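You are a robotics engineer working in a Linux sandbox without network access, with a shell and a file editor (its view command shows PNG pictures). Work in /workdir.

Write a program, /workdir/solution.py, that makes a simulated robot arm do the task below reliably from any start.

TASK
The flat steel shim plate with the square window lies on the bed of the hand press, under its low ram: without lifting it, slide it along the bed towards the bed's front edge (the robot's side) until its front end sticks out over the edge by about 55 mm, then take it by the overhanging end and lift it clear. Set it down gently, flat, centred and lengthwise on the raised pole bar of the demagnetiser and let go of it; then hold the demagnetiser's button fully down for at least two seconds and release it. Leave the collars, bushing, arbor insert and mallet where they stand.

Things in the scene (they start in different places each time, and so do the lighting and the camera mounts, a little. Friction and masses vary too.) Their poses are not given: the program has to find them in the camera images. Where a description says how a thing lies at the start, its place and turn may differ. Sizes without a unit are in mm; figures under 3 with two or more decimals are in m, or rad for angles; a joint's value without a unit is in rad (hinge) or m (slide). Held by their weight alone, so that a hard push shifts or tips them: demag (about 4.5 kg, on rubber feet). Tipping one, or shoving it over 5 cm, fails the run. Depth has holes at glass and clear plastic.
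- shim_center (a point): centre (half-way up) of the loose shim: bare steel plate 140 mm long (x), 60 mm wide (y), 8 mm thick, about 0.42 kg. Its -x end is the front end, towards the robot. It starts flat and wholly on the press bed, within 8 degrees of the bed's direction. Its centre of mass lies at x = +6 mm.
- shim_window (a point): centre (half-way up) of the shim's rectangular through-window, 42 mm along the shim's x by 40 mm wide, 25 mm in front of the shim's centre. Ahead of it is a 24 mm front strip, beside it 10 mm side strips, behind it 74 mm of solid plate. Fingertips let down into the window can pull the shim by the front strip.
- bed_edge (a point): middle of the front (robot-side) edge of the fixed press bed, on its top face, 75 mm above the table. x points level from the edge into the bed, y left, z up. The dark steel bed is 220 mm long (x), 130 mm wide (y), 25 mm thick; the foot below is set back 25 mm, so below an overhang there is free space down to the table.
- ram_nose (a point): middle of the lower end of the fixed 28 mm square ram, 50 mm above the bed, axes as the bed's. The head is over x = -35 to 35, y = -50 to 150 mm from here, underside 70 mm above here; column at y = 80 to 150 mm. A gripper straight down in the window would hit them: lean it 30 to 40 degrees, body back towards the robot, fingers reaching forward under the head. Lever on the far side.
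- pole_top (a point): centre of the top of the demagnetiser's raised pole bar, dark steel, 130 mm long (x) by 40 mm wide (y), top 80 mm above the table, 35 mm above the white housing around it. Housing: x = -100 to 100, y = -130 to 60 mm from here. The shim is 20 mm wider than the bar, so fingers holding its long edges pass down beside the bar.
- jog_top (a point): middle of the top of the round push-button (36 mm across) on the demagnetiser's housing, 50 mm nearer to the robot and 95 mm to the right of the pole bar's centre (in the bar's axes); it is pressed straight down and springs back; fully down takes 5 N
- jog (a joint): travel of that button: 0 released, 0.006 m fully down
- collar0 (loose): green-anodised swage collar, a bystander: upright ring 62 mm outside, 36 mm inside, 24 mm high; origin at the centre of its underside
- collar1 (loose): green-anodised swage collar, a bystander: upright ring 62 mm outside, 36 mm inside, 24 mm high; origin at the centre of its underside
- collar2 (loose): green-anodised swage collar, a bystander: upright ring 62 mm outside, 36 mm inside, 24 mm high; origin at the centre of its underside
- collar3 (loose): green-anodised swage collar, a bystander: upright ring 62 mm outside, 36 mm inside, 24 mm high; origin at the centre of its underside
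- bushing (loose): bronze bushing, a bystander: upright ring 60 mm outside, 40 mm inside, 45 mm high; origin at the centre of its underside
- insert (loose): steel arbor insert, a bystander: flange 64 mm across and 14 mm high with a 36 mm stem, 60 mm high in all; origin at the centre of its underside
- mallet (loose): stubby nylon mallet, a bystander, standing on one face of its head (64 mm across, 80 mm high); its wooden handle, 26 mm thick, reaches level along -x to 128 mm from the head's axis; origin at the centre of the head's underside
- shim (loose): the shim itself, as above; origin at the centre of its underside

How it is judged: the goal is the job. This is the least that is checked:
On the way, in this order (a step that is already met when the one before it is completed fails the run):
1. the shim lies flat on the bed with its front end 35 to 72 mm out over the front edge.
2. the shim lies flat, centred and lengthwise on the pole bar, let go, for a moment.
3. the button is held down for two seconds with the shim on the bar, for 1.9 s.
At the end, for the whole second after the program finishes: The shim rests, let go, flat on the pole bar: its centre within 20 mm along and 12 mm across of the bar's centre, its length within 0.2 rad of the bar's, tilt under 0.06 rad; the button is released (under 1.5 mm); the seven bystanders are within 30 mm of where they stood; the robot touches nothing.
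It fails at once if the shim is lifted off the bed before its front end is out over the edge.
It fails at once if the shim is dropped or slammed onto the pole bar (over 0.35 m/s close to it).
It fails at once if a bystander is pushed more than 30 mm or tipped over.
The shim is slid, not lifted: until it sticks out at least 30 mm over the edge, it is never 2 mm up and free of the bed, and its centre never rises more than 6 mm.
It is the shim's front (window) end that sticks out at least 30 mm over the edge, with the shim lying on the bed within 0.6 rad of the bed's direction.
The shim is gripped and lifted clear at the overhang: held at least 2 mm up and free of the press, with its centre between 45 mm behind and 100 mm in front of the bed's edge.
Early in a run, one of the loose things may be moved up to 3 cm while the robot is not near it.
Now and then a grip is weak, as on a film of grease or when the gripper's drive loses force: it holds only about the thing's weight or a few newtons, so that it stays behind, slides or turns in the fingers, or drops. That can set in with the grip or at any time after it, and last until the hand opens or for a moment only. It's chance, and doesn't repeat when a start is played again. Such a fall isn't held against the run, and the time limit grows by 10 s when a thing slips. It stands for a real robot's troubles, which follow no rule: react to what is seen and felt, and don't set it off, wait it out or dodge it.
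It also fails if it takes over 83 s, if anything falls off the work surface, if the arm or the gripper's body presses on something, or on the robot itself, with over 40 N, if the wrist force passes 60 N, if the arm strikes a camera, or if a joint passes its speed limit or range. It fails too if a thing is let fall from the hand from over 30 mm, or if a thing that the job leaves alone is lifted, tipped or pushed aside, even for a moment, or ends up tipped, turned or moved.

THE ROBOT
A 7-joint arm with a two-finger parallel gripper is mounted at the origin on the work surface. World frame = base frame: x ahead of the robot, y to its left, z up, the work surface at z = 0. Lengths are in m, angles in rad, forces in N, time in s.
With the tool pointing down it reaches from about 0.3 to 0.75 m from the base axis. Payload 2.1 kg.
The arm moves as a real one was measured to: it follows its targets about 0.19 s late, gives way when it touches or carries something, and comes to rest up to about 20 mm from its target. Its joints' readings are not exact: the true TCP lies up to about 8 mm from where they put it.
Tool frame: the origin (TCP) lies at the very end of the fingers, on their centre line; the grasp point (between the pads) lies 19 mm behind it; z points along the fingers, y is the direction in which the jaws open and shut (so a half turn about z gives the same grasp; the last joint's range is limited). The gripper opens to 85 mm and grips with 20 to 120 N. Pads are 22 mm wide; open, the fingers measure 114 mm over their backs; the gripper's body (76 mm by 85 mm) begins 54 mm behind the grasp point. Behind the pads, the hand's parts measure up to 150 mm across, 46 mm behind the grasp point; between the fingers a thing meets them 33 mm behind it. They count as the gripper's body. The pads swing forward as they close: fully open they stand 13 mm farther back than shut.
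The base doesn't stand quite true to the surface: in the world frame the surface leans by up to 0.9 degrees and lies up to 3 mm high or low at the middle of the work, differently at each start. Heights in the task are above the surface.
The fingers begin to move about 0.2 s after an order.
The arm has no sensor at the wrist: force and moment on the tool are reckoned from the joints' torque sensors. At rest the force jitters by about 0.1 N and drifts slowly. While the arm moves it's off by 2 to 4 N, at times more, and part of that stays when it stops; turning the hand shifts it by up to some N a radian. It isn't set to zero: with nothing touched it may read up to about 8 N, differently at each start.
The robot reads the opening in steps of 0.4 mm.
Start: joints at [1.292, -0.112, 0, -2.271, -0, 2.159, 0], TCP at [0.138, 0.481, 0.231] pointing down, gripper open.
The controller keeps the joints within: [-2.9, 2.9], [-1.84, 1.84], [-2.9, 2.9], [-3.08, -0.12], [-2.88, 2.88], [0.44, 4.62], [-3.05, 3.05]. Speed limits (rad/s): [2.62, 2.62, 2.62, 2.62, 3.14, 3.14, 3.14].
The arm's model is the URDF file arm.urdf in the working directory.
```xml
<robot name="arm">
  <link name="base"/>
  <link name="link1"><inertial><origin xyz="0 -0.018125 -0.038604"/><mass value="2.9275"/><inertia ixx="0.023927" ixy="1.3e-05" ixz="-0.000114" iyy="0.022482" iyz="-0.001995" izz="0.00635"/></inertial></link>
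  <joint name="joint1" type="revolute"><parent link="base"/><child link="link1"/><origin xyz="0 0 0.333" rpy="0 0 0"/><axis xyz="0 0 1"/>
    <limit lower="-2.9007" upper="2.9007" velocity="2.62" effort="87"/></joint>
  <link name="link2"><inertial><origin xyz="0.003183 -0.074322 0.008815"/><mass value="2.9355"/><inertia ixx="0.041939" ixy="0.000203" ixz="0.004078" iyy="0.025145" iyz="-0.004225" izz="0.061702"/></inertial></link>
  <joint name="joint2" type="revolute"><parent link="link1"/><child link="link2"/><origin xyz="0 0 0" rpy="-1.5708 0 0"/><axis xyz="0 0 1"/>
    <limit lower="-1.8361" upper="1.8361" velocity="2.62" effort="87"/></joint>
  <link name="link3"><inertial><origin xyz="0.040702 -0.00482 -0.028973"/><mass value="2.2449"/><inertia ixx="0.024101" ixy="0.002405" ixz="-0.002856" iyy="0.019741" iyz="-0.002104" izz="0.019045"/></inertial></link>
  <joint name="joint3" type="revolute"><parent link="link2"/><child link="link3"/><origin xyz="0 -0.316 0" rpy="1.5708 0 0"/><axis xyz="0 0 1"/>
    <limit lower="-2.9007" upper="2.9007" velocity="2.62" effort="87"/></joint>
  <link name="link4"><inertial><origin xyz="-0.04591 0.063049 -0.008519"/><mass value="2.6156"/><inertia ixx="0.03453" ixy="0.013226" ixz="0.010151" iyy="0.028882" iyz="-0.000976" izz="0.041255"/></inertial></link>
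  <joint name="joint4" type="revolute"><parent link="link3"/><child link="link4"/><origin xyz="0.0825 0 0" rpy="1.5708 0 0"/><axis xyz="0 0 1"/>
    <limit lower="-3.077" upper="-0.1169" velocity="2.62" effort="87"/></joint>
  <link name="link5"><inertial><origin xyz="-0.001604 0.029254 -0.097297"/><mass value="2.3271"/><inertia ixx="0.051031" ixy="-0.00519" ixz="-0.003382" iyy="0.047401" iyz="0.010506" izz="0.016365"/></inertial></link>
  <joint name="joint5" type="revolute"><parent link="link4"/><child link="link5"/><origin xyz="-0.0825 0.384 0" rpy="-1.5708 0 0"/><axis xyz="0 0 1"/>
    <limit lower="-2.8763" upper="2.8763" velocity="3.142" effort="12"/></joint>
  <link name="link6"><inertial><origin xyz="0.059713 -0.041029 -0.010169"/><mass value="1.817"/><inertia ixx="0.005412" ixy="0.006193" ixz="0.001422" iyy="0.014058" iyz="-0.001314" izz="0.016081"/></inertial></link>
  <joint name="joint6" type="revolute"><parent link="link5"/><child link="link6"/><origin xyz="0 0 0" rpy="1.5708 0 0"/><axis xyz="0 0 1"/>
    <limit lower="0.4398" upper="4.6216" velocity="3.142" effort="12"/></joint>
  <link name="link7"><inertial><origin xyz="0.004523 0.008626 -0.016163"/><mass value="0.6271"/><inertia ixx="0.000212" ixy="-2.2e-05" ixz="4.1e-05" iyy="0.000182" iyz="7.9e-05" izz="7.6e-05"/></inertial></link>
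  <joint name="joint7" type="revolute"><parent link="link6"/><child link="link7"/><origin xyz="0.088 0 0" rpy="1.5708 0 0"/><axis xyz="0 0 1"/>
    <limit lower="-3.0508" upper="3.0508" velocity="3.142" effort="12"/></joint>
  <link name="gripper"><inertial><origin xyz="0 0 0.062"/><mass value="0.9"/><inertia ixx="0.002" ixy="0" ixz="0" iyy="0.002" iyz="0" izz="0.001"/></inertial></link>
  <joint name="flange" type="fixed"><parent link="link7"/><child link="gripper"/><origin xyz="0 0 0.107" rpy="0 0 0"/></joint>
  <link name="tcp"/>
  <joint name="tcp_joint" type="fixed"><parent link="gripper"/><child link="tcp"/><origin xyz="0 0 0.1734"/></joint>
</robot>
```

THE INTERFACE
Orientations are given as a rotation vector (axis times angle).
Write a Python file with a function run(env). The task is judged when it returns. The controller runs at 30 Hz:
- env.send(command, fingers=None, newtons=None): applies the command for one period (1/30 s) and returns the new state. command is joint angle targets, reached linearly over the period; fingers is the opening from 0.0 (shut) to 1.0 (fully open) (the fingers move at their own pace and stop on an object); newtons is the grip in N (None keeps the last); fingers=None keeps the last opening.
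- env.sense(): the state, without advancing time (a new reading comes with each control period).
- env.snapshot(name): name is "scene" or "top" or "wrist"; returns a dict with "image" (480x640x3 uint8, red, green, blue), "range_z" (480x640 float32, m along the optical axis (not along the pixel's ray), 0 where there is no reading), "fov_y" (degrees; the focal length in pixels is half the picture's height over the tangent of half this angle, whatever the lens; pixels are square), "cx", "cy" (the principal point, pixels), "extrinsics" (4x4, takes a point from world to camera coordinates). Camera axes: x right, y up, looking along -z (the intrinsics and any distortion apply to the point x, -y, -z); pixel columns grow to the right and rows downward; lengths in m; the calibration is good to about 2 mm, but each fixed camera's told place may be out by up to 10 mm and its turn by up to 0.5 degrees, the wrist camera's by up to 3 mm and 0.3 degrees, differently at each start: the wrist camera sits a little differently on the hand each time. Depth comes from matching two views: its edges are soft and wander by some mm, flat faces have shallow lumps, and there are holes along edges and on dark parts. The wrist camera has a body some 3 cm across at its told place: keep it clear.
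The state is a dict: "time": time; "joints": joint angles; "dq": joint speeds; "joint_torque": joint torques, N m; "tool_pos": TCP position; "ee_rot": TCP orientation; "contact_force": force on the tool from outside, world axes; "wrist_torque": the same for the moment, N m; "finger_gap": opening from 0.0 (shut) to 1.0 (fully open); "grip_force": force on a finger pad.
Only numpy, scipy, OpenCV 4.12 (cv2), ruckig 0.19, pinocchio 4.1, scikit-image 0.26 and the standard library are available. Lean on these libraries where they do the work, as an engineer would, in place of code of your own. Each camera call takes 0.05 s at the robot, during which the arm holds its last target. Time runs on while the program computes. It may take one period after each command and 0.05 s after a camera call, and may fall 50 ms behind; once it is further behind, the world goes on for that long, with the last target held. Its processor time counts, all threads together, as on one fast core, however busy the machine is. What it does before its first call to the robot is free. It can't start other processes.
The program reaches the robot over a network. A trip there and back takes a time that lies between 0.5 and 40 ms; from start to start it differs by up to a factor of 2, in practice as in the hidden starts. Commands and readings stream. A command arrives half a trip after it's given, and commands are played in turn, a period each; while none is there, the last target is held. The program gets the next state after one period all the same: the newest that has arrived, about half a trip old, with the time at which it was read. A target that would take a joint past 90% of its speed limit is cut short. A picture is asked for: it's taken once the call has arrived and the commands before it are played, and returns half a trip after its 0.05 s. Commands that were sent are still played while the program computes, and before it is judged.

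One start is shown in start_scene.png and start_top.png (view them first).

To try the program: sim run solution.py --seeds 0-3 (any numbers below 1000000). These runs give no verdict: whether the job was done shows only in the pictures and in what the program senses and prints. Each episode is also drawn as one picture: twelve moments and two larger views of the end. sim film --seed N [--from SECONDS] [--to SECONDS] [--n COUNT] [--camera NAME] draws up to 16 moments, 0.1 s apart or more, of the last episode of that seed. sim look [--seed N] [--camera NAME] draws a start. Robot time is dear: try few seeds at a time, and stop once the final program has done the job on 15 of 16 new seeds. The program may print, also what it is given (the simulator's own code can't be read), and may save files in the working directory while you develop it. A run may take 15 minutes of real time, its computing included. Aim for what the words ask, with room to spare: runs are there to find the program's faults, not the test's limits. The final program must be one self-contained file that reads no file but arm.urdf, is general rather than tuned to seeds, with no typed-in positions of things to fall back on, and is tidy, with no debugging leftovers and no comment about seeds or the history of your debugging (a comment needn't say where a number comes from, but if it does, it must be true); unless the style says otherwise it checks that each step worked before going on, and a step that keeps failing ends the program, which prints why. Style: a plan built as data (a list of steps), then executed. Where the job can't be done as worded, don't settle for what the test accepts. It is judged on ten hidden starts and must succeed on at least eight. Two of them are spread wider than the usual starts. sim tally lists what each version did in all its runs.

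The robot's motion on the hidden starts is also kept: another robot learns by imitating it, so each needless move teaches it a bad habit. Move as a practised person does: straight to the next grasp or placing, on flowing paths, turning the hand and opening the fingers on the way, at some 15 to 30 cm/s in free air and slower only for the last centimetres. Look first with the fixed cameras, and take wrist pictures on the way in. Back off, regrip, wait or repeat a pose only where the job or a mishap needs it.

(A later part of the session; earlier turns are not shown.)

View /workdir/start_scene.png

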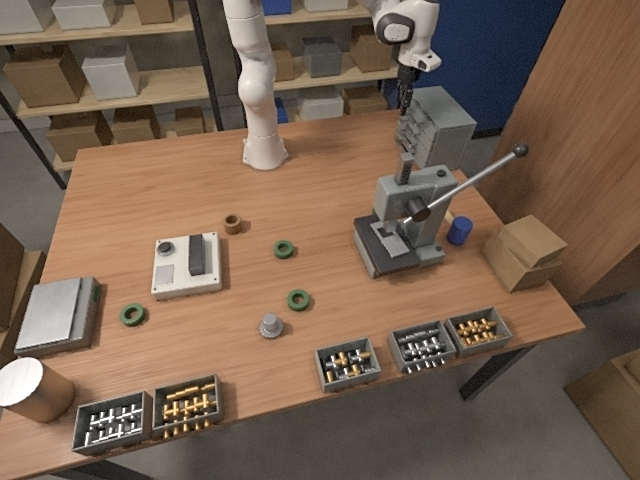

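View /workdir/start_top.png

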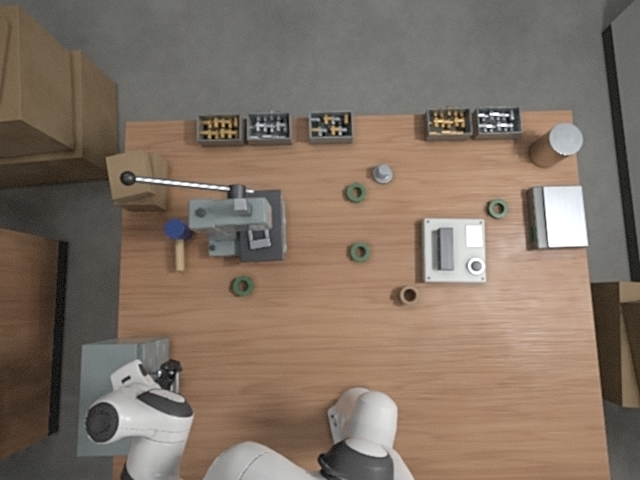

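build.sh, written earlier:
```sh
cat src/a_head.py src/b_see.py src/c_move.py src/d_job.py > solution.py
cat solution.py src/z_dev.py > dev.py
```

```bash
cd /workdir && sh build.sh && md5sum solution.py && wc -l solution.py && cat solution.py | sed -n 1,420p
```

```bash
cd /workdir && sed -n 420,800p solution.py
```

```bash
cd /workdir && sed -n 800,1200p solution.py
```

```text
1557f325199b8123a3698860dea62054  solution.py
1161 solution.py
"""Slide the shim out of the press, lay it on the demagnetiser and hold the button.

The top camera finds the press and the demagnetiser roughly; wrist depth pictures taken on the
way in give the poses that are acted on. The job itself is the list PLAN near the end of the file.
Frames are 4x4 matrices. A part's frame lies in its top face, z up, x along its length.
"""
import itertools
from collections import Counter, deque
from dataclasses import dataclass
from functools import lru_cache
from typing import Callable

import cv2
import numpy as np
import pinocchio as pin
import ruckig
from scipy.optimize import least_squares

cv2.setNumThreads(1)

DT = 1 / 30


class StepFailed(Exception):
    """A step did not have the effect it should have had."""


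def require(condition, reason):
    if not condition:
        raise StepFailed(reason)


# ---------------------------------------------------------------- frames

def frame(x=0.0, y=0.0, z=0.0, yaw=0.0, lean=0.0, roll=0.0):
    """A frame whose x axis is turned by yaw and then raised by lean."""
    result = np.eye(4)
    result[:3, :3] = pin.rpy.rpyToMatrix(roll, -lean, yaw)
    result[:3, 3] = x, y, z
    return result


def coordinates(pose):
    """The arguments of frame() that give this pose."""
    roll, pitch, yaw = pin.rpy.matrixToRpy(pose[:3, :3].copy())
    return np.r_[pose[:3, 3], yaw, -pitch, roll]


def relative(base, pose):
    return np.linalg.inv(base) @ pose


def local(base, points):
    return (points - base[:3, 3]) @ base[:3, :3]


def tilt(base, pose):
    return np.arccos(np.clip(base[:3, 2] @ pose[:3, 2], -1, 1))


def sloped(x_slope, y_slope, height):
    """The frame of the plane z = x_slope * x + y_slope * y + height."""
    return frame(z=height, lean=np.arctan(x_slope), roll=np.arctan(y_slope))


# The hand's frame is the tool frame turned over, so that z is up when the fingers point down.
TOOL_TO_HAND = frame(roll=np.pi)


# ---------------------------------------------------------------- seeing

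@dataclass(frozen=True)
class Face:
    """A flat top face: boxes are (x from, x to, y from, y to)."""
    box: tuple
    hole: tuple = None

    def distance(self, x, y):
        """Distance from the outline, negative on the face."""
        def outside(x0, x1, y0, y1):
            return np.maximum(np.maximum(x0 - x, x - x1), np.maximum(y0 - y, y - y1))
        if self.hole is None:
            return outside(*self.box)
        return np.maximum(outside(*self.box), -outside(*self.hole))

    @lru_cache(maxsize=256)
    def template(self, yaw, cell, radius, rim):
        """An image that is +1 on the face and -1 on a rim around it."""
        ticks = np.arange(-round(radius / cell), round(radius / cell) + 1) * cell
        distance = self.distance(*unturn(ticks[:, None], ticks[None, :], yaw))
        return (np.clip(-2 * distance / cell, -1, 1) * (distance < rim)).astype(np.float32)

    @property
    def radius(self):
        return np.hypot(np.abs(self.box[:2]).max(), np.abs(self.box[2:]).max())


class Disc(Face):
    """A round face that fills its box."""

    def distance(self, x, y):
        return np.hypot(x, y) - self.box[1]


SHIM_LENGTH, SHIM_WIDTH, SHIM_THICKNESS = 0.140, 0.060, 0.008
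SHIM = Face((-0.070, 0.070, -0.030, 0.030), hole=(-0.046, -0.004, -0.020, 0.020))
BED, BED_HEIGHT = Face((0.0, 0.220, -0.065, 0.065)), 0.075
HEAD, HEAD_HEIGHT = Face((0.075, 0.145, -0.050, 0.150)), 0.305  # in the bed's frame
BAR, BAR_HEIGHT = Face((-0.065, 0.065, -0.020, 0.020)), 0.080
HOUSING, HOUSING_HEIGHT = Face((-0.100, 0.100, -0.130, 0.060)), 0.045  # in the bar's frame
BUTTON, BUTTON_TRAVEL = Disc((-0.018, 0.018, -0.018, 0.018)), 0.006
BUTTON_FROM_BAR = frame(-0.050, -0.095, -0.0135)

WORK_CENTRE, WORK_RADIUS = frame(0.55), 0.62  # the square of table that is searched
LEVEL = 0.004  # a point this near to a plane lies in it


def unturn(x, y, yaw):
    return x * np.cos(yaw) + y * np.sin(yaw), y * np.cos(yaw) - x * np.sin(yaw)


def raster(xy, cell, radius):
    """Which cells of a square grid around the origin hold a point."""
    half = round(radius / cell)
    index = np.rint(xy / cell).astype(int) + half
    index = index[((index >= 0) & (index <= 2 * half)).all(axis=1)]
    image = np.zeros((2 * half + 1, 2 * half + 1), np.float32)
    image[index[:, 0], index[:, 1]] = 1
    return image


def best_match(score_at, yaws, cell):
    """The highest score, and its frame, among the centred score images score_at(yaw)."""
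    best = (-np.inf, None)
    for yaw in yaws:
        scores = score_at(yaw)
        _, score, _, (column, row) = cv2.minMaxLoc(scores)
        if score > best[0]:
            half = len(scores) // 2
            best = score, frame((row - half) * cell, (column - half) * cell, yaw=yaw)
    return best


def fit_plane(points):
    """The frame of the nearly level plane on which most of the points lie."""
    points = points[::1 + len(points) // 2000]
    basis = np.c_[points[:, :2], np.ones(len(points))]
    error = points[:, 2] - np.median(points[:, 2])
    for _ in range(5):
        keep = np.abs(error) <= 3 * np.median(np.abs(error))
        plane = np.linalg.lstsq(basis[keep], points[keep, 2], rcond=None)[0]
        error = points[:, 2] - basis @ plane
    return sloped(*plane)


def principal_plane(points):
    """Centre, upward normal and roughness of a patch of points."""
    centre = points.mean(axis=0)
    spread, axes = np.linalg.eigh((points - centre).T @ (points - centre) / len(points))
    return centre, np.copysign(1, axes[2, 0]) * axes[:, 0], np.sqrt(abs(spread[0]))


class View:
    """A depth picture as points in the world."""

    def __init__(self, shot, stride, correction=np.eye(4)):
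        depth = shot["range_z"]
        focal = len(depth) / 2 / np.tan(np.radians(shot["fov_y"]) / 2)
        right = (np.arange(0, depth.shape[1], stride) - shot["cx"]) / focal
        down = (np.arange(0, depth.shape[0], stride) - shot["cy"]) / focal
        self.depth = depth[::stride, ::stride]
        self.camera = np.linalg.inv(shot["extrinsics"]) @ correction
        self.grid = np.dstack([self.depth * right, -self.depth * down[:, None], -self.depth])
        self.grid = self.grid @ self.camera[:3, :3].T + self.camera[:3, 3]
        self.points = self.grid[self.depth > 0]

    def surface_points(self):
        """The points, less those that float across a jump in depth."""
        known = np.where(self.depth > 0, self.depth, cv2.dilate(self.depth, None))
        jump = cv2.morphologyEx(known, cv2.MORPH_GRADIENT, None)
        return self.grid[(self.depth > 0) & (jump < 0.008)]

    def table(self):
        points = local(WORK_CENTRE, self.points)
        near = (np.abs(points) < (0.3, 0.5, 0.03)).all(axis=1)
        require(near.sum() > 500, "the table is not in view")
        return WORK_CENTRE @ fit_plane(points[near])

    def find_fixture(self, table, faces):
        """Search the table for a fixture given as (face, height) pairs; the first gives the frame."""
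        cell, rim = 0.006, 0.02
        points = local(table, self.points)
        levels = [raster(points[np.abs(points[:, 2] - height) < 0.012, :2], cell, WORK_RADIUS)
                  for _, height in faces]

        def score_at(yaw):
            total = 0
            for level, (face, _) in zip(levels, faces):
                template = face.template(yaw, cell, face.radius + rim, rim)
                template = template / (template[template > 0].sum() * len(faces))
                total = total + cv2.filter2D(level, -1, template, borderType=cv2.BORDER_CONSTANT)
            return total

        _, rough = best_match(score_at, np.radians(np.arange(-40, 41, 10)), cell)
        score, pose = best_match(score_at, coordinates(rough)[3] + np.radians(np.arange(-6, 7, 2)), cell)
        return table @ pose @ frame(z=faces[0][1]) if score > 0.4 else None

    def evidence(self, plane, radius):
        """Where a plane is seen to be solid and where the camera looks through it."""
        points, eye = local(plane, self.points), local(plane, self.camera[:3, 3])
        solid = points[np.abs(points[:, 2]) < LEVEL]
        below = points[points[:, 2] < -LEVEL]
        clear = eye + (below - eye) * ((eye[2] + LEVEL / 2) / (eye[2] - below[:, 2:]))
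        return [p[(np.abs(p[:, :2]) < radius).all(axis=1)] for p in (solid, clear)]

    def height_of(self, face, guess, reach):
        """The guess, raised or lowered to the commonest height within the face's outline."""
        points = local(guess, self.points)
        inside = face.distance(points[:, 0], points[:, 1]) < 0.01
        counts, edges = np.histogram(points[inside, 2], np.arange(-reach, reach, 0.001))
        return guess @ frame(z=edges[np.convolve(counts, np.ones(3), "same").argmax()] + 0.0005)

    def locate(self, face, guess, reach, yaws=(0.0,), least_area=0.0006):
        """The pose of a face that lies about in the guess's plane, within reach; None if unseen."""
        cell, rim = 0.003, 0.012
        radius = face.radius + rim
        solid, clear = self.evidence(guess, radius + reach)
        if len(solid) < 150:
            return None
        size = (round(radius / cell) + round(reach / cell)) * cell
        seen = raster(solid[:, :2], cell, size) - raster(clear[:, :2], cell, size)
        _, start = best_match(
            lambda yaw: cv2.matchTemplate(seen, face.template(yaw, cell, radius, rim), cv2.TM_CCORR), yaws, cell)
        points = local(start, np.vstack([solid, clear]))
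        side = np.r_[-np.ones(len(solid)), np.ones(len(clear))]

        def distance(pose, chosen=slice(None)):
            return face.distance(*unturn(points[chosen, 0] - pose[0], points[chosen, 1] - pose[1], pose[2]))

        edge = np.flatnonzero(np.abs(distance(np.zeros(3))) < 0.008)
        edge = edge[::1 + len(edge) // 2500]
        if len(edge) < 100:
            return None
        shift = least_squares(lambda pose: np.logaddexp(0, -side[edge] * distance(pose, edge) / 0.0005),
                              np.zeros(3), x_scale=(0.001, 0.001, 0.02), loss="soft_l1", max_nfev=15).x
        final = distance(shift)
        inner, outer = final < -0.002, (final > 0.002) & (final < rim)
        on_face = inner & (side < 0)
        area = raster(points[on_face, :2], cell, radius).sum() * cell ** 2
        if area < least_area or on_face.sum() < 0.9 * inner.sum() or (side[outer] > 0).sum() < 0.8 * outer.sum():
            return None
        # The edges seen must pin the face down both ways: any nudge has to contradict them.
        misfits = [np.count_nonzero(side[edge] * distance(shift + (x, y, 0), edge) < 0)
                   for x, y in ((0, 0), (0.004, 0), (-0.004, 0), (0, 0.004), (0, -0.004))]
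        if min(misfits[1:]) < misfits[0] + 0.01 * len(edge):
            return None
        found = frame(*shift[:2], yaw=shift[2])
        return guess @ start @ found @ fit_plane(local(found, points[on_face]))

    def refit(self, face, guess, reach, height_reach):
        """The pose of a level face whose place, height and turn are known roughly; None if unseen."""
        return self.locate(face, self.height_of(face, guess, height_reach), reach, (0.0, -0.06, 0.06))

    def flat_patches(self):
        """A frame on each connected flat patch of the picture that is no larger than the shim."""
        valid = self.depth > 0
        visited = ~valid
        for row in range(4, valid.shape[0] - 4, 5):
            for column in range(4, valid.shape[1] - 4, 5):
                if visited[row, column]:
                    continue
                around = np.s_[row - 4:row + 5, column - 4:column + 5]
                points = self.grid[around][valid[around]]
                centre, normal, roughness = principal_plane(points)
                if len(points) < 60 or roughness > 0.0008 or normal[2] < 0.4:
                    continue
                for _ in range(3):
                    near = valid & (np.abs((self.grid - centre) @ normal) < 0.0025)
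                    near[around] = valid[around]
                    labels = cv2.connectedComponents(near.astype(np.uint8), connectivity=4)[1]
                    patch = labels == labels[row, column]
                    points = self.grid[patch]
                    centre, normal, _ = principal_plane(points)
                visited |= patch
                if len(points) > 300 and 0.012 < np.linalg.norm(points.std(axis=0)) < SHIM_LENGTH / 2:
                    yield frame(*centre) @ sloped(*-normal[:2] / normal[2], 0)

    def find_shim(self):
        """The shim wherever and however it lies, provided its window is seen; None otherwise."""
        for patch in self.flat_patches():
            shim = self.locate(SHIM, patch, 0.06, np.radians(np.arange(0, 360, 8)), least_area=0.0025)
            if shim is not None:
                shim = self.locate(SHIM, shim, 0.006)
            if shim is not None:
                clear = self.evidence(shim, SHIM.radius)[1]
                if np.count_nonzero(Face(SHIM.hole).distance(clear[:, 0], clear[:, 1]) < -0.004) > 60:
                    return shim
        return None

    def fingertip_error(self, hand):
        """How far the open fingertips appear from where they are, in the hand's frame."""
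        true_tip = np.array([-0.0105, 0.0, 0.016])  # the pads' near edge, where its depth fades out
        points = local(hand, self.points)
        tips = []
        for side in (1, -1):
            pad = points[(np.abs(points - (-0.010, side * 0.046, 0.018)) < (0.010, 0.010, 0.014)).all(axis=1)]
            middle = pad[np.abs(pad[:, 1] - side * 0.0465) < 0.002]
            require(len(middle) > 30, "the wrist camera does not see the fingertips")
            x = np.median(middle[:, 0])
            flank = pad[np.abs(pad[:, 0] - x) < 0.0015]
            z = np.percentile(flank[:, 2], 1)
            tips.append((x, np.median(flank[flank[:, 2] < z + 0.008, 1]), z))
        return np.mean(tips, axis=0) - true_tip


# ---------------------------------------------------------------- moving

class Stroke:
    """A straight, jerk-limited change of the hand's coordinates. Overlapping strokes add up."""
    TURNING_RADIUS = 0.25  # turning by a radian counts as this many metres

    def __init__(self, change, speed, acceleration, braking, duration):
        length = max(np.linalg.norm(change[:3]), self.TURNING_RADIUS * np.linalg.norm(change[3:]), 1e-4)
        request = ruckig.InputParameter(1)
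        request.target_position = [length]
        request.max_velocity = [speed]
        request.max_acceleration, request.min_acceleration = [acceleration], [-braking]
        request.max_jerk = [6 * acceleration]
        request.minimum_duration = duration
        self.profile = ruckig.Trajectory(1)
        ruckig.Ruckig(1).calculate(request, self.profile)
        self.change, self.length, self.left = change, length, self.profile.duration

    def advance(self, seconds):
        """Move on in time and return the part of the change that is still to come."""
        self.left = max(self.left - seconds, 0.0)
        done = self.profile.at_time(self.profile.duration - self.left)[0][0]
        return self.change * (1 - done / self.length)


class Arm:
    """Follows strokes, making up for the lag, friction and sag of the compliant arm."""
    # Impedance and friction, fitted to a recorded motion.
    JOINT_STIFFNESS = np.diag([37.0, 27.0, 50.0, 20.0, 38.0, 30.0, 7.6])
    JOINT_DAMPING = np.diag([4.6, 5.9, 5.2, 4.6, 3.7, 2.3, 0.8])
    FLANGE_STIFFNESS = np.diag([340.0] * 3 + [15.8] * 3)
    FLANGE_DAMPING = np.diag([30.0] * 3 + [2.0] * 3)
    FRICTION = np.array([0.72, 0.92, 0.72, 0.80, 0.76, 1.03, 0.38])
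    LAG = 4  # periods from a command to the reading that shows it
    PICTURE_PAUSE = 0.075
    JOINT_SPEED = 1.6
    MOBILITY = np.array([1, 1, 0.3, 1, 2, 2, 2])  # how readily each joint is used
    MAX_GAP = 0.085
    GRIP = 70.0
    COLLISION_FORCE = 24.0

    def __init__(self, env):
        self.env = env
        self.model = pin.buildModelFromUrdf("arm.urdf")
        self.data = self.model.createData()
        self.tcp, self.flange = self.model.getFrameId("tcp"), self.model.getFrameId("gripper")
        self.low, self.high = self.model.lowerPositionLimit + 0.04, self.model.upperPositionLimit - 0.04
        self.state = env.sense()
        self.forces = deque([self.state["contact_force"]] * 12, maxlen=12)
        self.unloaded = self.steady_force()  # the force that is read with nothing touched
        self.opening, self.load = self.MAX_GAP, 0.0
        self.blind, self.colliding = 0, False
        self.give_way()

    def give_way(self):
        """Take the pose that the arm is in as its goal."""
        self.joints, self.joint_speed = np.array(self.state["joints"]), np.zeros(7)
        self.history = deque([self.joints] * self.LAG, maxlen=self.LAG)
        self.goal = coordinates(self.hand)
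        self.aim, self.velocity, self.pace, self.strokes = self.goal.copy(), np.zeros(6), 1.0, []
        self.error, self.integral, self.friction = np.zeros((3, 7))
        self.pressing = False

    def hand_at(self, joints):
        pin.framesForwardKinematics(self.model, self.data, np.asarray(joints))
        return self.data.oMf[self.tcp].homogeneous @ TOOL_TO_HAND

    def jacobian(self, joints, frame_id):
        return pin.computeFrameJacobian(self.model, self.data, joints, frame_id, pin.LOCAL_WORLD_ALIGNED)

    @property
    def hand(self):
        return self.hand_at(self.state["joints"])

    @property
    def gap(self):
        return self.state["finger_gap"] * self.MAX_GAP

    @property
    def force(self):
        return self.state["contact_force"]

    @property
    def time_left(self):
        return max((stroke.left for stroke in self.strokes), default=0.0)

    def steady_force(self):
        return np.median(self.forces, axis=0)

    def shortfall(self):
        """From where the hand is to where it should be by now."""
        return (self.hand_at(self.history[0]) - self.hand)[:3, 3]

    def solve(self, pose, freedom):
        """The joints nearest to the last ones for a pose, eased off their limits and to an upright elbow."""
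        joints, margin = self.joints, 0.15
        posture = 4 * (np.maximum(self.low + margin - joints, 0) - np.maximum(joints - self.high + margin, 0))
        posture[2] -= joints[2]
        posture *= freedom
        for _ in range(3):
            now, jacobian = self.hand_at(joints), self.jacobian(joints, self.tcp)
            miss = np.r_[pose[:3, 3] - now[:3, 3], pin.log3(pose[:3, :3] @ now[:3, :3].T)]
            spread = self.MOBILITY[:, None] * jacobian.T
            step = np.linalg.solve(jacobian @ spread + 1e-5 * np.eye(6), miss - jacobian @ posture)
            joints = np.clip(joints + np.clip(posture + spread @ step, -0.05, 0.05), self.low, self.high)
```

```text
            joints = np.clip(joints + np.clip(posture + spread @ step, -0.05, 0.05), self.low, self.high)
            posture = np.zeros(7)
        return joints

    def command_for(self, joints, speed, acceleration):
        """The target that makes the arm's springs produce this motion."""
        # Feedback rests while the hand presses on something, and just after the pause for a picture.
        self.blind = max(self.blind - 1, 0)
        if not self.pressing and not self.blind:
            self.error = self.history[0] - self.state["joints"]
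            self.integral = np.clip(self.integral + 1.6 * DT * np.clip(self.error, -0.006, 0.006), -0.03, 0.03)
        if not self.pressing:
            urge = np.clip((speed + 3.5 * self.error) / 0.01, -1, 1)
            self.friction += 0.6 * (0.95 * self.FRICTION * urge - self.friction)
        flange = self.jacobian(joints, self.flange)
        stiffness = self.JOINT_STIFFNESS + flange.T @ self.FLANGE_STIFFNESS @ flange
        damping = self.JOINT_DAMPING + flange.T @ self.FLANGE_DAMPING @ flange
        torque = (pin.crba(self.model, self.data, joints) @ acceleration + damping @ speed + self.friction
                  + self.jacobian(joints, self.tcp)[2] * self.load)
        command = joints + np.linalg.solve(stiffness, torque) + 0.3 * self.error + self.integral
        return np.clip(command, self.low - 0.02, self.high + 0.02)

    def tick(self, seconds=DT):
        """Play one control period, in which the strokes move on by the given time."""
        aim = self.goal - sum(stroke.advance(seconds * self.pace) for stroke in self.strokes)
        self.strokes = [stroke for stroke in self.strokes if stroke.left > 0]
        joints = self.solve(frame(*aim), 5 * np.linalg.norm((aim - self.aim)[:3]))
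        # The strokes slow down for a joint that runs fast, and no joint may run a quarter faster still.
        headroom = self.JOINT_SPEED * seconds / max(np.abs(joints - self.joints).max(), 1e-9)
        self.pace = np.clip(self.pace * np.clip(headroom, 0.8, 1.05), 0.2, 1.0)
        speed = (joints - self.joints) / seconds * min(1.0, 1.25 * headroom)
        joints = self.joints + speed * seconds
        acceleration = np.clip((speed - self.joint_speed) / seconds, -4, 4)
        command = self.command_for(joints, speed, acceleration)
        self.state = self.env.send(command, self.opening / self.MAX_GAP, self.GRIP)
        self.velocity, self.aim, self.joints, self.joint_speed = (aim - self.aim) / seconds, aim, joints, speed
        self.history.append(joints)
        self.watch_force()

    def watch_force(self):
        """Follow the drift of the force reading in free motion, and stop at a collision."""
        self.forces.append(self.force)
        excess = min(np.linalg.norm(self.forces[age] - self.unloaded) for age in (-1, -2))
        moving = not self.pressing and np.abs(self.state["dq"]).max() > 0.05
        if moving and (excess < 8 or np.linalg.norm(self.shortfall()) < 0.003):
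            self.unloaded = self.unloaded + 0.05 * (self.force - self.unloaded)
        if excess > self.COLLISION_FORCE and not self.colliding:
            self.colliding = True
            self.give_way()
            raise StepFailed("the hand ran into something")
        self.colliding = self.colliding and excess > self.COLLISION_FORCE / 2

    def head_for(self, pose, speed=0.25, acceleration=0.6, braking=None, duration=None):
        """Start a stroke to a pose, on top of the strokes still under way."""
        goal = coordinates(pose)
        self.strokes.append(Stroke(goal - self.goal, speed, acceleration, braking or acceleration, duration))
        self.goal = goal

    def brake(self, seconds=DT):
        """Give up the strokes under way and slow down to rest."""
        self.strokes, self.goal, velocity = [], self.aim.copy(), self.velocity
        for share in np.linspace(1, 0, round(seconds / DT) + 1)[1:]:
            self.goal = self.goal + velocity * share * DT
            self.tick()

    def run(self, lead=0.0, until=lambda: False):
        """Play the strokes up to lead seconds before their end; True if until() cut them short."""
        while self.time_left > lead:
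            self.tick()
            if until():
                return True
        return False

    def wait(self, seconds, until=lambda: False):
        """Play for a time; True as soon as until() holds."""
        for _ in range(round(seconds / DT)):
            if until():
                return True
            self.tick()
        return until()

    def touch(self, pose, newtons, speed=0.05, braking=0.1):
        """Head for a pose; stop early, and return True, if something pushes the hand up."""
        unloaded = self.steady_force()[2]

        def pushed():
            return self.force[2] - unloaded > newtons

        self.head_for(pose, speed, 0.3, braking)
        touched = self.run(until=pushed) or self.wait(self.LAG * DT, until=pushed)
        if touched:
            self.pressing = True
            self.brake()
        return touched

    def halt(self):
        self.env.send(self.state["joints"])

    def picture(self, camera):
        """Take a picture. The periods on either side make up for the pause, so that the hand flows on."""
        if not self.strokes:
            return self.env.snapshot(camera)
        self.tick(DT + self.PICTURE_PAUSE / 2)
        shot = self.env.snapshot(camera)
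        self.blind = self.LAG + 2
        self.tick(DT + self.PICTURE_PAUSE / 2)
        return shot


# ---------------------------------------------------------------- the job

OVERHANG, LEAST_OVERHANG = 0.055, 0.047
SHIM_WEIGHT = 4.1
SHIM_BALANCE = 0.006  # its centre of mass, along its length
PAD_HALF_WIDTH = 0.011
WRIST_LENGTH = 0.28  # from the TCP back to the wrist
WRIST_REACH = 0.285, 0.76  # the least and the most from the base's axis
CARRY_LEAN = np.radians(12)
CARRY_HEIGHT = 0.075  # of the shim above the bed and the pole bar, at the top of its arc
CLEAR_HEIGHT = 0.19  # of the hand above the table, where even a dangling shim touches nothing


@dataclass(frozen=True)
class Grip:
    """A way to hold the shim: the hand in the shim's frame, the width gripped, the opening before."""
    hand: np.ndarray
    width: float = SHIM_WIDTH
    opening: float = Arm.MAX_GAP

    @staticmethod
    def pose(x, y, depth, yaw=0.0, lean=0.0):
        """The hand's pose with the TCP by depth beyond the shim's middle plane."""
        return frame(x, y, -SHIM_THICKNESS / 2, yaw, lean) @ frame(z=-depth)


class Job:
    """The robot and what it knows of the scene."""

    def __init__(self, env):
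        self.arm = Arm(env)
        self.overview = self.view = None  # the fixed camera's picture and the last wrist picture
        self.table = self.bed = self.bar = self.button = self.shim = None
        self.mount = None  # the wrist camera in the hand's frame
        self.correction = np.eye(4)  # from the wrist camera's told frame to its true one
        self.twist = 0.0  # the hand's turn from the bed's direction while it leans under the head
        self.grip = None
        self.blocked_grips = []
        self.held = None  # the shim in the hand's frame, while it is gripped
        self.lifted = False  # whether the shim has been taken from the press yet

    def look(self):
        self.view = View(self.arm.picture("wrist"), 2, self.correction)

    def hand_in_view(self):
        return self.view.camera @ np.linalg.inv(self.mount)

    def see_bed(self, reach, height_reach):
        """Update the bed's pose from the last wrist picture."""
        bed = self.view.refit(BED, self.bed, reach, height_reach)
        if bed is not None:
            self.bed = bed
        return bed is not None

    def see_bar(self, reach, height_reach):
        """Update the pole bar's pose from its housing, which the shim does not hide."""
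        rise = BAR_HEIGHT - HOUSING_HEIGHT
        housing = self.view.refit(HOUSING, self.bar @ frame(z=-rise), reach, height_reach)
        if housing is not None:
            self.bar = housing @ frame(z=rise)
        return housing is not None

    def see_shim_on(self, support, centre, reach, yaw=0.0):
        """Update the pose of the shim, lying flat on a support about the given point."""
        guess = support @ frame(*centre, SHIM_THICKNESS, yaw)
        shim = self.view.locate(SHIM, guess, reach, np.radians(np.arange(-24, 25, 6)))
        if shim is None or tilt(support, shim) > 0.05:
            return False
        x, y, _, yaw = coordinates(relative(support, shim))[:4]
        self.shim = support @ frame(x, y, SHIM_THICKNESS, yaw)
        return True

    def shim_rests_on(self, support):
        return tilt(support, self.shim) < 0.05 and abs(relative(support, self.shim)[2, 3] - SHIM_THICKNESS) < 0.005

    def shim_is_placed(self):
        x, y, _, yaw = coordinates(relative(self.bar, self.shim))[:4]
        return self.shim_rests_on(self.bar) and abs(x) < 0.012 and abs(y) < 0.007 and abs(np.sin(yaw)) < 0.1

    def overhang(self):
        return -(relative(self.bed, self.shim) @ frame(-SHIM_LENGTH / 2))[0, 3]

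    def grip_pose(self):
        return self.shim @ self.grip.hand

    def holding(self):
        arm = self.arm
        squeezing = arm.opening == 0 or arm.state["grip_force"] > 0.5
        return self.held is not None and squeezing and -0.006 < arm.gap - self.grip.width < 0.004

    def open_fingers(self, opening, enough):
        """Open the fingers, and wait until they have passed the gap that is enough to go on."""
        self.arm.opening, self.arm.load, self.held = opening, 0.0, None
        require(self.arm.wait(1.5, until=lambda: self.arm.gap > enough), "the fingers do not open")

    def feel_hold(self):
        require(self.holding(), "the shim is not between the fingers")
        require(self.arm.state["grip_force"] > self.arm.GRIP / 2, "the grip is weak")

    def check_hold(self, most_turn=0.26):
        """See how the shim sits in the fingers now. A slight turn is made up for when it is set down."""
        self.feel_hold()
        self.look()
        hand, pads = self.hand_in_view(), frame(z=0.012)
        for turn in (0.0, 0.12, 0.24):
            guess = hand @ pads @ frame(lean=-np.copysign(turn, self.held[0, 3])) @ relative(pads, self.held)
            shim = self.view.locate(SHIM, guess, 0.009, least_area=0.0015)
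            if shim is not None:
                break
        require(shim is not None and tilt(hand, shim @ self.grip.hand) < most_turn, "the shim slipped in the fingers")
        self.held = relative(hand, shim)

    def run_holding(self, lead):
        """Play the strokes, and look at the shim whenever the load jolts."""
        arm = self.arm

        def jolted():
            self.feel_hold()
            require(np.linalg.norm(arm.force - arm.unloaded) < 10, "the shim struck something")
            change = arm.force - arm.steady_force()
            return abs(change[2]) > 3.0 or np.linalg.norm(change) > 5.0

        while arm.run(lead, until=jolted):
            self.check_hold()


def survey(job):
    """Set the wrist camera true by the fingertips, and find both fixtures with a fixed camera."""
    arm = job.arm
    wrist = View(arm.picture("wrist"), 1)
    told = relative(arm.hand, wrist.camera)
    job.mount = frame(*-wrist.fingertip_error(arm.hand)) @ told
    job.correction = relative(told, job.mount)
    for camera in ("top", "scene"):
        job.overview = View(arm.picture(camera), 1)
        job.table = job.overview.table()
        job.bed = job.overview.find_fixture(job.table, [(BED, BED_HEIGHT), (HEAD, HEAD_HEIGHT)])
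        job.bar = job.overview.find_fixture(job.table, [(BAR, BAR_HEIGHT), (HOUSING, HOUSING_HEIGHT)])
        if job.bed is not None and job.bar is not None:
            break
    require(job.bed is not None, "the press is not in view")
    require(job.bar is not None, "the demagnetiser is not in view")
    # Leaning in the arm's own plane would straighten the wrist, so the hand is kept turned out of it.
    x, y, _, yaw = coordinates(job.bed)[:4]
    job.twist = np.clip(np.arctan2(y, x) - yaw - 0.2, -0.4, 0.0)


def in_front_of_bed(job, x, height, lean):
    """A pose on the way in, leaning less if the wrist would come too near to the robot's base."""
    point = job.bed @ frame(x, 0, height, job.twist)
    most = (np.linalg.norm(point[:2, 3]) - WRIST_REACH[0] - 0.03) / WRIST_LENGTH
    return point @ frame(lean=min(np.radians(lean), most))


def reach_press(job):
    """Head for the front of the press, and find the bed and the shim on the way."""
    arm, rough = job.arm, job.bed
    height = max(local(rough, arm.hand[:3, 3])[2], 0.08)
    arm.head_for(in_front_of_bed(job, -0.05, height, 18))
    arm.run(lead=0.8)
    arm.head_for(in_front_of_bed(job, -0.005, 0.07, 28), 0.15, 0.4)
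    for lead in (0.7, 0.35, 0.0):
        arm.run(lead)
        job.look()
        if job.see_bed(0.06, 0.025) and job.see_shim_on(job.bed, (BED.box[1] / 2, 0), 0.06):
            # The fixed camera's error at the press is much the same elsewhere on the table.
            error = frame(*(job.bed - rough)[:3, 3])
            job.table, job.bar = error @ job.table, error @ job.bar
            return
    raise StepFailed("the shim is not seen on the bed")


def tip_at(job, x, y, height, yaw, lean):
    """The hand's pose that puts the shut fingers' lowest edge at a point of the bed."""
    return job.bed @ frame(x, y, height, yaw, lean) @ frame(PAD_HALF_WIDTH)


def tip_on_bed(job):
    return (relative(job.bed, job.arm.hand) @ frame(-PAD_HALF_WIDTH))[:3, 3]


def over_window(job, height):
    """The fingers aimed just behind the front strip, leaning more the deeper it lies under the ram."""
    x, y = (relative(job.bed, job.shim) @ frame(SHIM.hole[0] + 0.014))[:2, 3]
    twist = max(job.twist, np.interp(x, (0.075, 0.103), (-0.4, 0.0)))  # keeps the knuckles off the column
    lean = np.radians(np.interp(x, (0.075, 0.102, 0.115), (33, 40, 50))) + 0.3 * abs(twist)
    return tip_at(job, x, y, 0, twist, lean) @ frame(z=height / np.cos(lean))


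def hook_window(job):
    arm = job.arm
    arm.opening = 0.0
    arm.head_for(over_window(job, 0.026), 0.15, 0.35, duration=1.2)
    arm.run(lead=0.45)
    job.look()
    job.see_bed(0.012, 0.006)
    require(job.see_shim_on(job.bed, relative(job.bed, job.shim)[:2, 3], 0.036), "the shim is lost from view")
    if np.linalg.norm(over_window(job, 0.026)[:3, 3] - arm.goal[:3]) > 0.007:
        arm.head_for(over_window(job, 0.026), 0.1, 0.35)
        arm.run(lead=0.25)
    require(arm.wait(1.0, until=lambda: arm.gap < 0.010), "the fingers do not shut")
    arm.touch(over_window(job, 0.0025), 5.0)
    arm.pressing = False
    require(tip_on_bed(job)[2] < 0.0055, "the fingertips did not get down into the window")


def slide_out(job):
    """Pull by the front strip, righting the hand as it leaves the head; then lift out and open."""
    arm = job.arm
    x, y = SHIM.hole[0] + SHIM_LENGTH / 2 - OVERHANG + 0.002, tip_on_bed(job)[1]
    arm.head_for(tip_at(job, x, y, 0.003, 0, CARRY_LEAN), 0.09, 0.2)
    arm.run(lead=0.1)
    arm.head_for(tip_at(job, x + 0.004, y, 0.016, 0, CARRY_LEAN), 0.08, 0.3)
    arm.wait(0.13)
    job.open_fingers(arm.MAX_GAP, SHIM_WIDTH)
    job.look()
    job.see_bed(0.012, 0.005)
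    require(job.see_shim_on(job.bed, (SHIM_LENGTH / 2 - OVERHANG, y), 0.03), "the shim did not follow the fingers")
    require(job.overhang() > LEAST_OVERHANG, f"the shim sticks out only {job.overhang() * 1000:.0f} mm")
    job.grip = overhang_grip(job)


def overhang_grip(job):
    """Across the long edges, as near to the bed as keeps both pads off its front face."""
    x, _, _, yaw = coordinates(relative(job.bed, job.shim))[:4]
    clearance = 0.018 + 0.045 * abs(np.sin(yaw))
    return Grip(Grip.pose(-(x + clearance) / np.cos(yaw), 0, 0.017, lean=CARRY_LEAN))


def grip_shim(job):
    arm = job.arm
    unloaded = arm.steady_force()[2]
    arm.head_for(job.grip_pose(), 0.08, 0.3, 0.2)
    if arm.run(0.1, until=lambda: arm.force[2] - unloaded > 7 or arm.shortfall()[2] < -0.006):
        job.blocked_grips.append(job.grip)
        raise StepFailed("the fingers landed on something")
    arm.opening = 0.0
    arm.wait(0.2)
    arm.wait(1.0, until=lambda: arm.state["grip_force"] > 0.8 * arm.GRIP or arm.gap < job.grip.width - 0.008)
    job.held = relative(arm.hand, job.shim)
    job.feel_hold()


def lift(job):
    arm = job.arm
    arm.load = SHIM_WEIGHT
    arm.head_for(job.grip_pose() @ frame(z=0.036), 0.07, 0.25)
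    arm.run(lead=0.45)
    job.check_hold(most_turn=0.06)
    job.lifted = True


def over_bar(job, height):
    """The hand's pose that holds the shim level and lengthwise above the middle of the bar."""
    turn = 0.0 if job.held[0, 0] > 0 else np.pi
    return job.bar @ frame(z=SHIM_THICKNESS + height, yaw=turn) @ np.linalg.inv(job.held)


def carry(job):
    """Carry the shim in an arc that keeps off the press's head, and find the bar on the way."""
    arm = job.arm
    start, end = (coordinates(relative(job.bed, pose)) for pose in (frame(*arm.goal), over_bar(job, CARRY_HEIGHT)))
    if start[2] < 0.01:  # picked up from lower than the bed: first rise above the bystanders
        arm.head_for(job.bed @ frame(*start[:2], end[2] - 0.02, *start[3:]), 0.2, 0.5)
        job.run_holding(lead=0.4)
    top = (start + end) / 2
    top[2] = end[2]
    if start[1] > -0.15:  # in front of the press: go sideways before going farther out
        top[1] = min(top[1], -0.15)
        top[0] = min(top[0], start[0] + 0.15 * (start[1] - top[1]))
    arm.head_for(job.bed @ frame(*top))
    job.run_holding(lead=0.58)
```

```text
    job.run_holding(lead=0.58)
    arm.head_for(over_bar(job, 0.045))
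    job.check_hold()
    for lead in (0.6, 0.25, 0.0):
        job.run_holding(lead)
        job.check_hold()
        if job.see_bar(0.06, 0.02):
            return
    raise StepFailed("the pole bar is not seen")


def set_down(job):
    """Level the shim over the bar and lower it until the bar bears it."""
    arm = job.arm
    for _ in range(3):
        arm.head_for(over_bar(job, 0.020), 0.1, 0.3)
        job.run_holding(lead=0.4)
        job.check_hold()
        if tilt(frame(*arm.goal), over_bar(job, 0)) < 0.04:
            break
    job.see_bar(0.012, 0.006)
    # At long reach the arm is soft, and contact shows as a shortfall sooner than as a force.
    touched = arm.touch(over_bar(job, -0.004), 3.5)
    if not touched and arm.shortfall()[2] > -0.002:
        touched = arm.touch(over_bar(job, -0.009), 3.0, speed=0.015)
    job.shim = arm.hand @ job.held
    require(touched or arm.shortfall()[2] < -0.002, "the bar was not felt")
    require(job.shim_is_placed(), "the shim did not come down square on the bar")


def let_go(job):
    arm = job.arm
    arm.pressing = True
    job.open_fingers(job.grip.opening, job.grip.width + 0.006)
    arm.pressing = False
    arm.head_for(frame(z=0.05) @ arm.hand, 0.12, 0.4)
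    arm.run(lead=0.45)
    job.look()
    job.see_bar(0.024, 0.006)
    yaw = coordinates(relative(job.bar, job.shim))[3]
    require(job.see_shim_on(job.bar, (0, 0), 0.024, yaw) and job.shim_is_placed(), "the shim is not centred on the bar")


def reach_button(job):
    arm = job.arm
    expected = job.bar @ BUTTON_FROM_BAR
    arm.head_for(expected @ frame(z=0.045), 0.2, 0.5)
    arm.wait(0.1)
    arm.opening = 0.0
    seen = job.view.refit(BUTTON, expected, 0.012, 0.006)
    if seen is None:
        arm.run(lead=0.3)
        job.look()
        seen = job.view.refit(BUTTON, expected, 0.024, 0.008)
    require(seen is not None, "the button is not seen")
    job.button = expected @ frame(*relative(expected, seen)[:3, 3])
    arm.run(lead=0.5)
    arm.head_for(job.button @ frame(z=0.005), 0.08, 0.25)
    arm.run(lead=0.25)
    require(arm.gap < 0.005, "the fingers do not shut")


def hold_button(job):
    """Push the button on to its stop and keep it there, with about twice the force that it needs."""
    arm = job.arm
    unloaded = arm.steady_force()[2]
    require(arm.touch(job.button @ frame(z=-0.025), 8.0, speed=0.025), "the button was not felt")
    down_since = None
    for _ in range(round(6 / DT)):
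        arm.tick()
        force, depth = arm.force[2] - unloaded, -local(job.button, arm.hand[:3, 3])[2]
        arm.goal[2] += 0.0003 * np.sign(force - np.clip(force, 11, 17))
        if force < 8 or not BUTTON_TRAVEL / 2 < depth < 2 * BUTTON_TRAVEL:
            down_since = None
        elif down_since is None:
            down_since = arm.state["time"]
        elif arm.state["time"] - down_since > 2.3:
            return
    raise StepFailed(f"the button did not stay down ({force:.0f} N at {depth * 1000:.0f} mm)")


def release_button(job):
    arm = job.arm
    arm.head_for(job.button @ frame(z=0.05), 0.15, 0.4)
    arm.wait(0.35)
    arm.pressing = False
    arm.run()
    job.look()
    job.see_bar(0.012, 0.008)
    risen = job.view.locate(BUTTON, job.bar @ BUTTON_FROM_BAR, 0.012)
    require(risen is not None, "the button is not seen to come back up")


# ---------------------------------------------------------------- mishaps

LAYING_GROUND = Face((-0.09, 0.20, -0.10, 0.10))  # the bare table needed around the hand's last pose


def laying_spot(job):
    """The nearest place in easy reach where a dangling shim can be laid on the bare table."""
    cell = 0.01
    points = local(job.overview.table(), job.overview.points)
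    bare = raster(points[np.abs(points[:, 2]) < 0.01, :2], cell, WORK_RADIUS)
    things = raster(points[points[:, 2] > 0.016, :2], cell, WORK_RADIUS)
    tall = raster(points[points[:, 2] > 0.10, :2], cell, WORK_RADIUS)
    blocked = np.maximum.reduce([1 - bare, things, cv2.dilate(tall, np.ones((11, 11), np.uint8))])
    ticks = (np.arange(len(blocked)) - len(blocked) // 2) * cell
    spots = np.dstack(np.meshgrid(ticks, ticks, indexing="ij")) + job.table[:2, 3]
    here = coordinates(job.arm.hand)
    radius, bearing = np.linalg.norm(spots, axis=2), np.arctan2(spots[..., 1], spots[..., 0])
    usable = (radius > 0.34) & (radius < 0.68) & ((spots - job.bed[:2, 3]) @ job.bed[:2, 1] < -0.12)

    def score_at(yaw):
        ground = LAYING_GROUND.template(yaw, cell, LAYING_GROUND.radius, 0)
        cost = (0.02 * cv2.filter2D(blocked, -1, ground) + np.linalg.norm(spots - here[:2], axis=2)
                + 0.08 * abs(yaw - here[3]))
        return np.where(usable & (np.abs(yaw - bearing) < 1.7), -cost, -np.inf)

    return job.table @ best_match(score_at, np.radians(np.arange(-90, 91, 15)), cell)[1]


def put_down(job):
    """Stop, and if the shim is still in the fingers, lay it on the nearest support."""
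    arm = job.arm
    arm.brake(0.2)
    if not job.holding():
        return
    if arm.pressing or np.linalg.norm(arm.force - arm.unloaded) > 10:
        arm.give_way()

    def lost():
        return not job.holding()

    def above(pose, width):
        return (np.abs(local(pose, arm.hand[:3, 3])) < (0.04, width, 0.06)).all()

    supports = ((over_bar(job, 0), 0.012), (job.grip_pose(), 0.05))
    rest = next((pose for pose, width in supports if above(pose, width)), None)
    if rest is None:
        rise = CLEAR_HEIGHT - local(job.table, arm.hand[:3, 3])[2]
        arm.head_for(frame(z=rise) @ arm.hand, 0.15, 0.4)
        if arm.run(0.3, until=lost):
            return
        rest = laying_spot(job)
        for height, speed in ((CLEAR_HEIGHT, 0.2), (0.095, 0.12)):
            arm.head_for(rest @ frame(0.07, 0, height, lean=np.radians(20)), speed, 0.4)
            if arm.run(0.35, until=lost):
                return
        job.look()
        rest = job.view.height_of(LAYING_GROUND, rest, 0.02)
    # With a light grip the shim swings level about the pads as its far end drags on the support.
    arm.opening = job.grip.width - 0.001
    unloaded = arm.steady_force()[2]
    arm.head_for(frame(z=max(arm.goal[2] - rest[2, 3], 0) / 2) @ rest, 0.08, 0.25)
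    if not arm.run(0.4, until=lost):
        arm.head_for(rest, 0.05, 0.2, 0.1)
        if not arm.run(until=lambda: lost() or arm.force[2] - unloaded > 18):
            arm.wait(0.3, until=lambda: arm.shortfall()[2] > -0.003)


def free_hand(job):
    """Open the fingers. Empty ones first rise off what they touch and leave the press's head."""
    arm = job.arm
    arm.brake(0.2 if arm.strokes else DT)
    if np.linalg.norm(arm.shortfall()) > 0.004 or arm.pressing:
        arm.give_way()
    if job.holding():
        job.open_fingers(job.grip.opening, job.grip.opening - 0.005)
        return
    x, y, z = local(job.bed, arm.hand[:3, 3])
    if z < 0.018:
        arm.head_for(arm.hand @ frame(z=0.03), 0.1, 0.4)
        arm.run(lead=0.15)
    if x > 0 and abs(y) < 0.12:
        arm.head_for(job.bed @ frame(-0.02, y, max(z, 0.04), 0, CARRY_LEAN), 0.15, 0.4)
        arm.run(lead=0.4)
    job.open_fingers(arm.MAX_GAP, arm.MAX_GAP - 0.005)
    arm.run()


def search(job):
    """Look for the shim from where the hand is, then from above, then along the way it was carried."""
    arm = job.arm
    here, high = coordinates(relative(job.table, arm.hand)), CLEAR_HEIGHT + 0.04
    route = np.linspace(*(coordinates(relative(job.table, pose)) for pose in (job.bed, job.bar)), 3)
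    lookouts = [None] if here[2] > 0.04 else []
    if here[2] < 0.10:
        lookouts.append(frame(z=0.06) @ arm.hand)
    for point in [here, *sorted(route, key=lambda point: np.linalg.norm(point[:2] - here[:2]))]:
        lookouts.append(job.table @ frame(*point[:2], high, point[3]) @ frame(-0.075))
    for lookout in lookouts:
        if lookout is not None:
            arm.head_for(lookout)
            arm.run()
        job.look()
        shim = job.view.find_shim()
        if shim is not None:
            job.shim = shim
            job.see_bed(0.045, 0.015)
            job.see_bar(0.045, 0.015)
            return
    raise StepFailed("the shim is nowhere to be seen")


def obstacles(job):
    """Points around the shim: those seen last, less shim and hand, and the fixtures' known faces."""
    points = job.view.surface_points()[::2]
    on_shim, on_hand = local(job.shim, points), local(job.hand_in_view(), points)
    is_shim = (Face(SHIM.box).distance(on_shim[:, 0], on_shim[:, 1]) < 0.004) & (np.abs(on_shim[:, 2] + 0.004) < 0.008)
    is_hand = (np.abs(on_hand[:, :2]) < (0.03, 0.085)).all(axis=1) & (on_hand[:, 2] > -0.003)
    parts = [points[~is_shim & ~is_hand]]
    faces = [(BED, job.bed), (BAR, job.bar), (BUTTON, job.bar @ BUTTON_FROM_BAR)]
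    faces += [(HEAD, job.bed @ frame(z=z)) for z in np.linspace(0.12, HEAD_HEIGHT - BED_HEIGHT, 4)]
    for face, pose in faces:
        x, y = np.mgrid[face.box[0]:face.box[1]:0.004, face.box[2]:face.box[3]:0.004].reshape(2, -1)
        parts.append(local(np.linalg.inv(pose), np.c_[x, y, 0 * x][face.distance(x, y) <= 0]))
    points = np.vstack(parts)
    return local(job.shim, points[np.linalg.norm(points[:, :2] - job.shim[:2, 3], axis=1) < 0.2])


def pad_setback(gap):
    """How far the fingertips stand behind the TCP at a gap."""
    return 0.013 * (gap / Arm.MAX_GAP) ** 2.6


def collisions(grip, points):
    """How many points, given in the shim's frame, lie in the way of the hand as it comes in."""
    points = local(grip.hand, points)
    points = points[points[:, 2] > pad_setback(grip.width) + 0.003]
    x, y, z = points[:, 0], np.abs(points[:, 1]), points[:, 2]
    fingers = (np.abs(x) < 0.016) & (y > grip.width / 2 + 0.002) & (y < grip.opening / 2 + 0.019)
    knuckles = (np.abs(x) < 0.024) & (y < 0.080) & (z > 0.05)
    body = (np.abs(x) < 0.046) & (y < 0.050) & (z > 0.07)
    camera = (np.abs(x + 0.084) < 0.03) & (y < 0.045) & (z > 0.115)
    wrist = (np.hypot(x, y) < 0.085) & (z > 0.17)
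    return np.count_nonzero(fingers | knuckles | body | camera | wrist)


def free_grip(job):
    """A grip with room for the hand: across the long edges, or else on a strip beside the window."""
    points, bearing = obstacles(job), np.arctan2(job.shim[1, 3], job.shim[0, 3])
    places = [(x, 0.0, SHIM_WIDTH) for x in SHIM_BALANCE + np.arange(-0.06, 0.051, 0.01)]
    places += [(x, y, 0.010) for x in (-0.020, -0.030) for y in (-0.025, 0.025)]
    leans, choices = np.radians([-12, 0, 12, 24]), []
    for (x, y, width), yaw, lean, beyond in itertools.product(places, (0, np.pi), leans, (0.008, -0.0015)):
        # The pads' lowest corner ends beyond the shim's underside if there is room, else just short of it.
        depth = pad_setback(width) + SHIM_THICKNESS / 2 + beyond - PAD_HALF_WIDTH * abs(np.sin(lean))
        grip = Grip(Grip.pose(x, y, depth, yaw, lean), width, width + 0.016)
        hand = job.shim @ grip.hand
        turn, slant = np.arccos(np.cos(coordinates(hand)[3] - bearing)), tilt(job.table, hand)
        wrist_reach = np.linalg.norm((hand @ frame(z=WRIST_LENGTH))[:2, 3])
        tried = any(np.linalg.norm((other.hand - grip.hand)[:3, 3]) < 0.015 for other in job.blocked_grips)
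        if turn < 2.0 and slant < 0.8 and WRIST_REACH[0] < wrist_reach < WRIST_REACH[1]:
            awkwardness = (30 * abs(x - SHIM_BALANCE) + 60 * abs(y) + 2 * abs(lean) - 20 * beyond + 3 * tried
                           + 3 * max(slant - 0.3, 0) + 3 * max(turn - 1.3, 0))
            choices.append((awkwardness, grip))
    choices.sort(key=lambda choice: choice[0])
    grip = next((grip for _, grip in choices if collisions(grip, points) < 4), None)
    require(grip is not None, "there is no room to grip the shim where it lies")
    return grip


def choose_way_on(job):
    """Return the part of the plan that fits how the shim now lies."""
    if job.shim_is_placed():
        return [RISE] + DEMAGNETISE
    on_bed = job.shim_rests_on(job.bed) and BED.distance(*relative(job.bed, job.shim)[:2, 3]) < 0
    if on_bed and abs(coordinates(relative(job.bed, job.shim))[3]) < 0.4:
        if job.overhang() <= LEAST_OVERHANG:
            return [RISE] + SLIDE + TRANSFER + DEMAGNETISE
        job.grip = overhang_grip(job)
    else:
        require(job.lifted or not on_bed, "the shim lies askew on the bed")
        job.grip = free_grip(job)
    return [REACH_SHIM] + TRANSFER + DEMAGNETISE


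def rise_over_shim(job):
    arm = job.arm
    rise = job.shim[2, 3] + 0.025 - arm.hand[2, 3]
    if rise > 0.005:
        arm.head_for(frame(z=rise) @ arm.hand, 0.12, 0.4)
        arm.run(lead=0.15)


def reach_shim(job):
    """Bring the open fingers over the chosen grip, and correct it from a picture taken on the way."""
    arm = job.arm
    offset = coordinates(relative(job.grip_pose(), arm.hand))
    lined_up = (np.abs(offset) < (0.012, 0.004, 0.05, 0.06, 0.25, 0.06)).all()
    if lined_up and arm.gap > job.grip.opening - 0.006:
        return
    rise_over_shim(job)
    above = job.grip_pose() @ frame(z=0.045)
    if np.linalg.norm((above - arm.hand)[:2, 3]) > 0.04 or abs(offset[3]) > 0.3:
        rise = job.table[2, 3] + 0.12 - arm.goal[2]
        if rise > 0:
            arm.head_for(frame(z=rise) @ frame(*arm.goal), 0.2, 0.5)
            arm.run(lead=0.25)
        arm.head_for(frame(z=max(job.table[2, 3] + 0.12 - above[2, 3], 0)) @ above)
        arm.run(lead=0.4)
    arm.head_for(above, 0.15, 0.4)
    arm.run(lead=0.3)
    job.look()
    for rise in (0.0, LEVEL, -LEVEL):
        shim = job.view.locate(SHIM, job.shim @ frame(z=rise), 0.015)
        if shim is not None:
            break
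    require(shim is not None, "the shim is lost from view")
    job.shim, arm.opening = shim, job.grip.opening
    arm.head_for(job.grip_pose() @ frame(z=0.025), 0.08, 0.3)
    arm.run(lead=0.2)
    require(arm.wait(1.0, until=lambda: abs(arm.gap - arm.opening) < 0.004), "the fingers do not open")


# ---------------------------------------------------------------- the plan

@dataclass(frozen=True)
class Step:
    """The action raises StepFailed if its check fails. It may return the steps to go on with."""
    name: str
    action: Callable
    repeat: bool = False  # on failure, try the step again in place of going through RECOVER


RISE = Step("rise over the shim", rise_over_shim)
REACH_SHIM = Step("reach for the shim", reach_shim)
APPROACH = [Step("find the press and the demagnetiser", survey, repeat=True),
            Step("reach the press", reach_press)]
SLIDE = [Step("let the fingertips into the window", hook_window),
         Step("slide the shim out", slide_out)]
TRANSFER = [Step("grip the shim", grip_shim),
            Step("lift the shim", lift),
            Step("carry the shim", carry),
            Step("set the shim on the bar", set_down),
            Step("let go", let_go)]
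DEMAGNETISE = [Step("reach the button", reach_button),
               Step("hold the button down", hold_button),
               Step("release the button", release_button, repeat=True)]
RECOVER = [Step("put the shim down", put_down),
           Step("free the hand", free_hand),
           Step("find the shim", search),
           Step("choose how to go on", choose_way_on)]
PLAN = APPROACH + SLIDE + TRANSFER + DEMAGNETISE
ATTEMPTS = 4


def run(env):
    job, steps, failures = Job(env), deque(PLAN), Counter()
    while steps:
        step = steps.popleft()
        try:
            steps.extend(step.action(job) or ())
        except StepFailed as failure:
            print(f"{job.arm.state['time']:.1f} s: could not {step.name}: {failure}")
            failures[step] += 1
            if failures[step] == ATTEMPTS:
                job.arm.halt()
                print(f"Giving up: this step has failed {ATTEMPTS} times.")
                return
            steps = deque([step, *steps] if step.repeat else RECOVER)
    print(f"Done after {job.arm.state['time']:.1f} s.")
```

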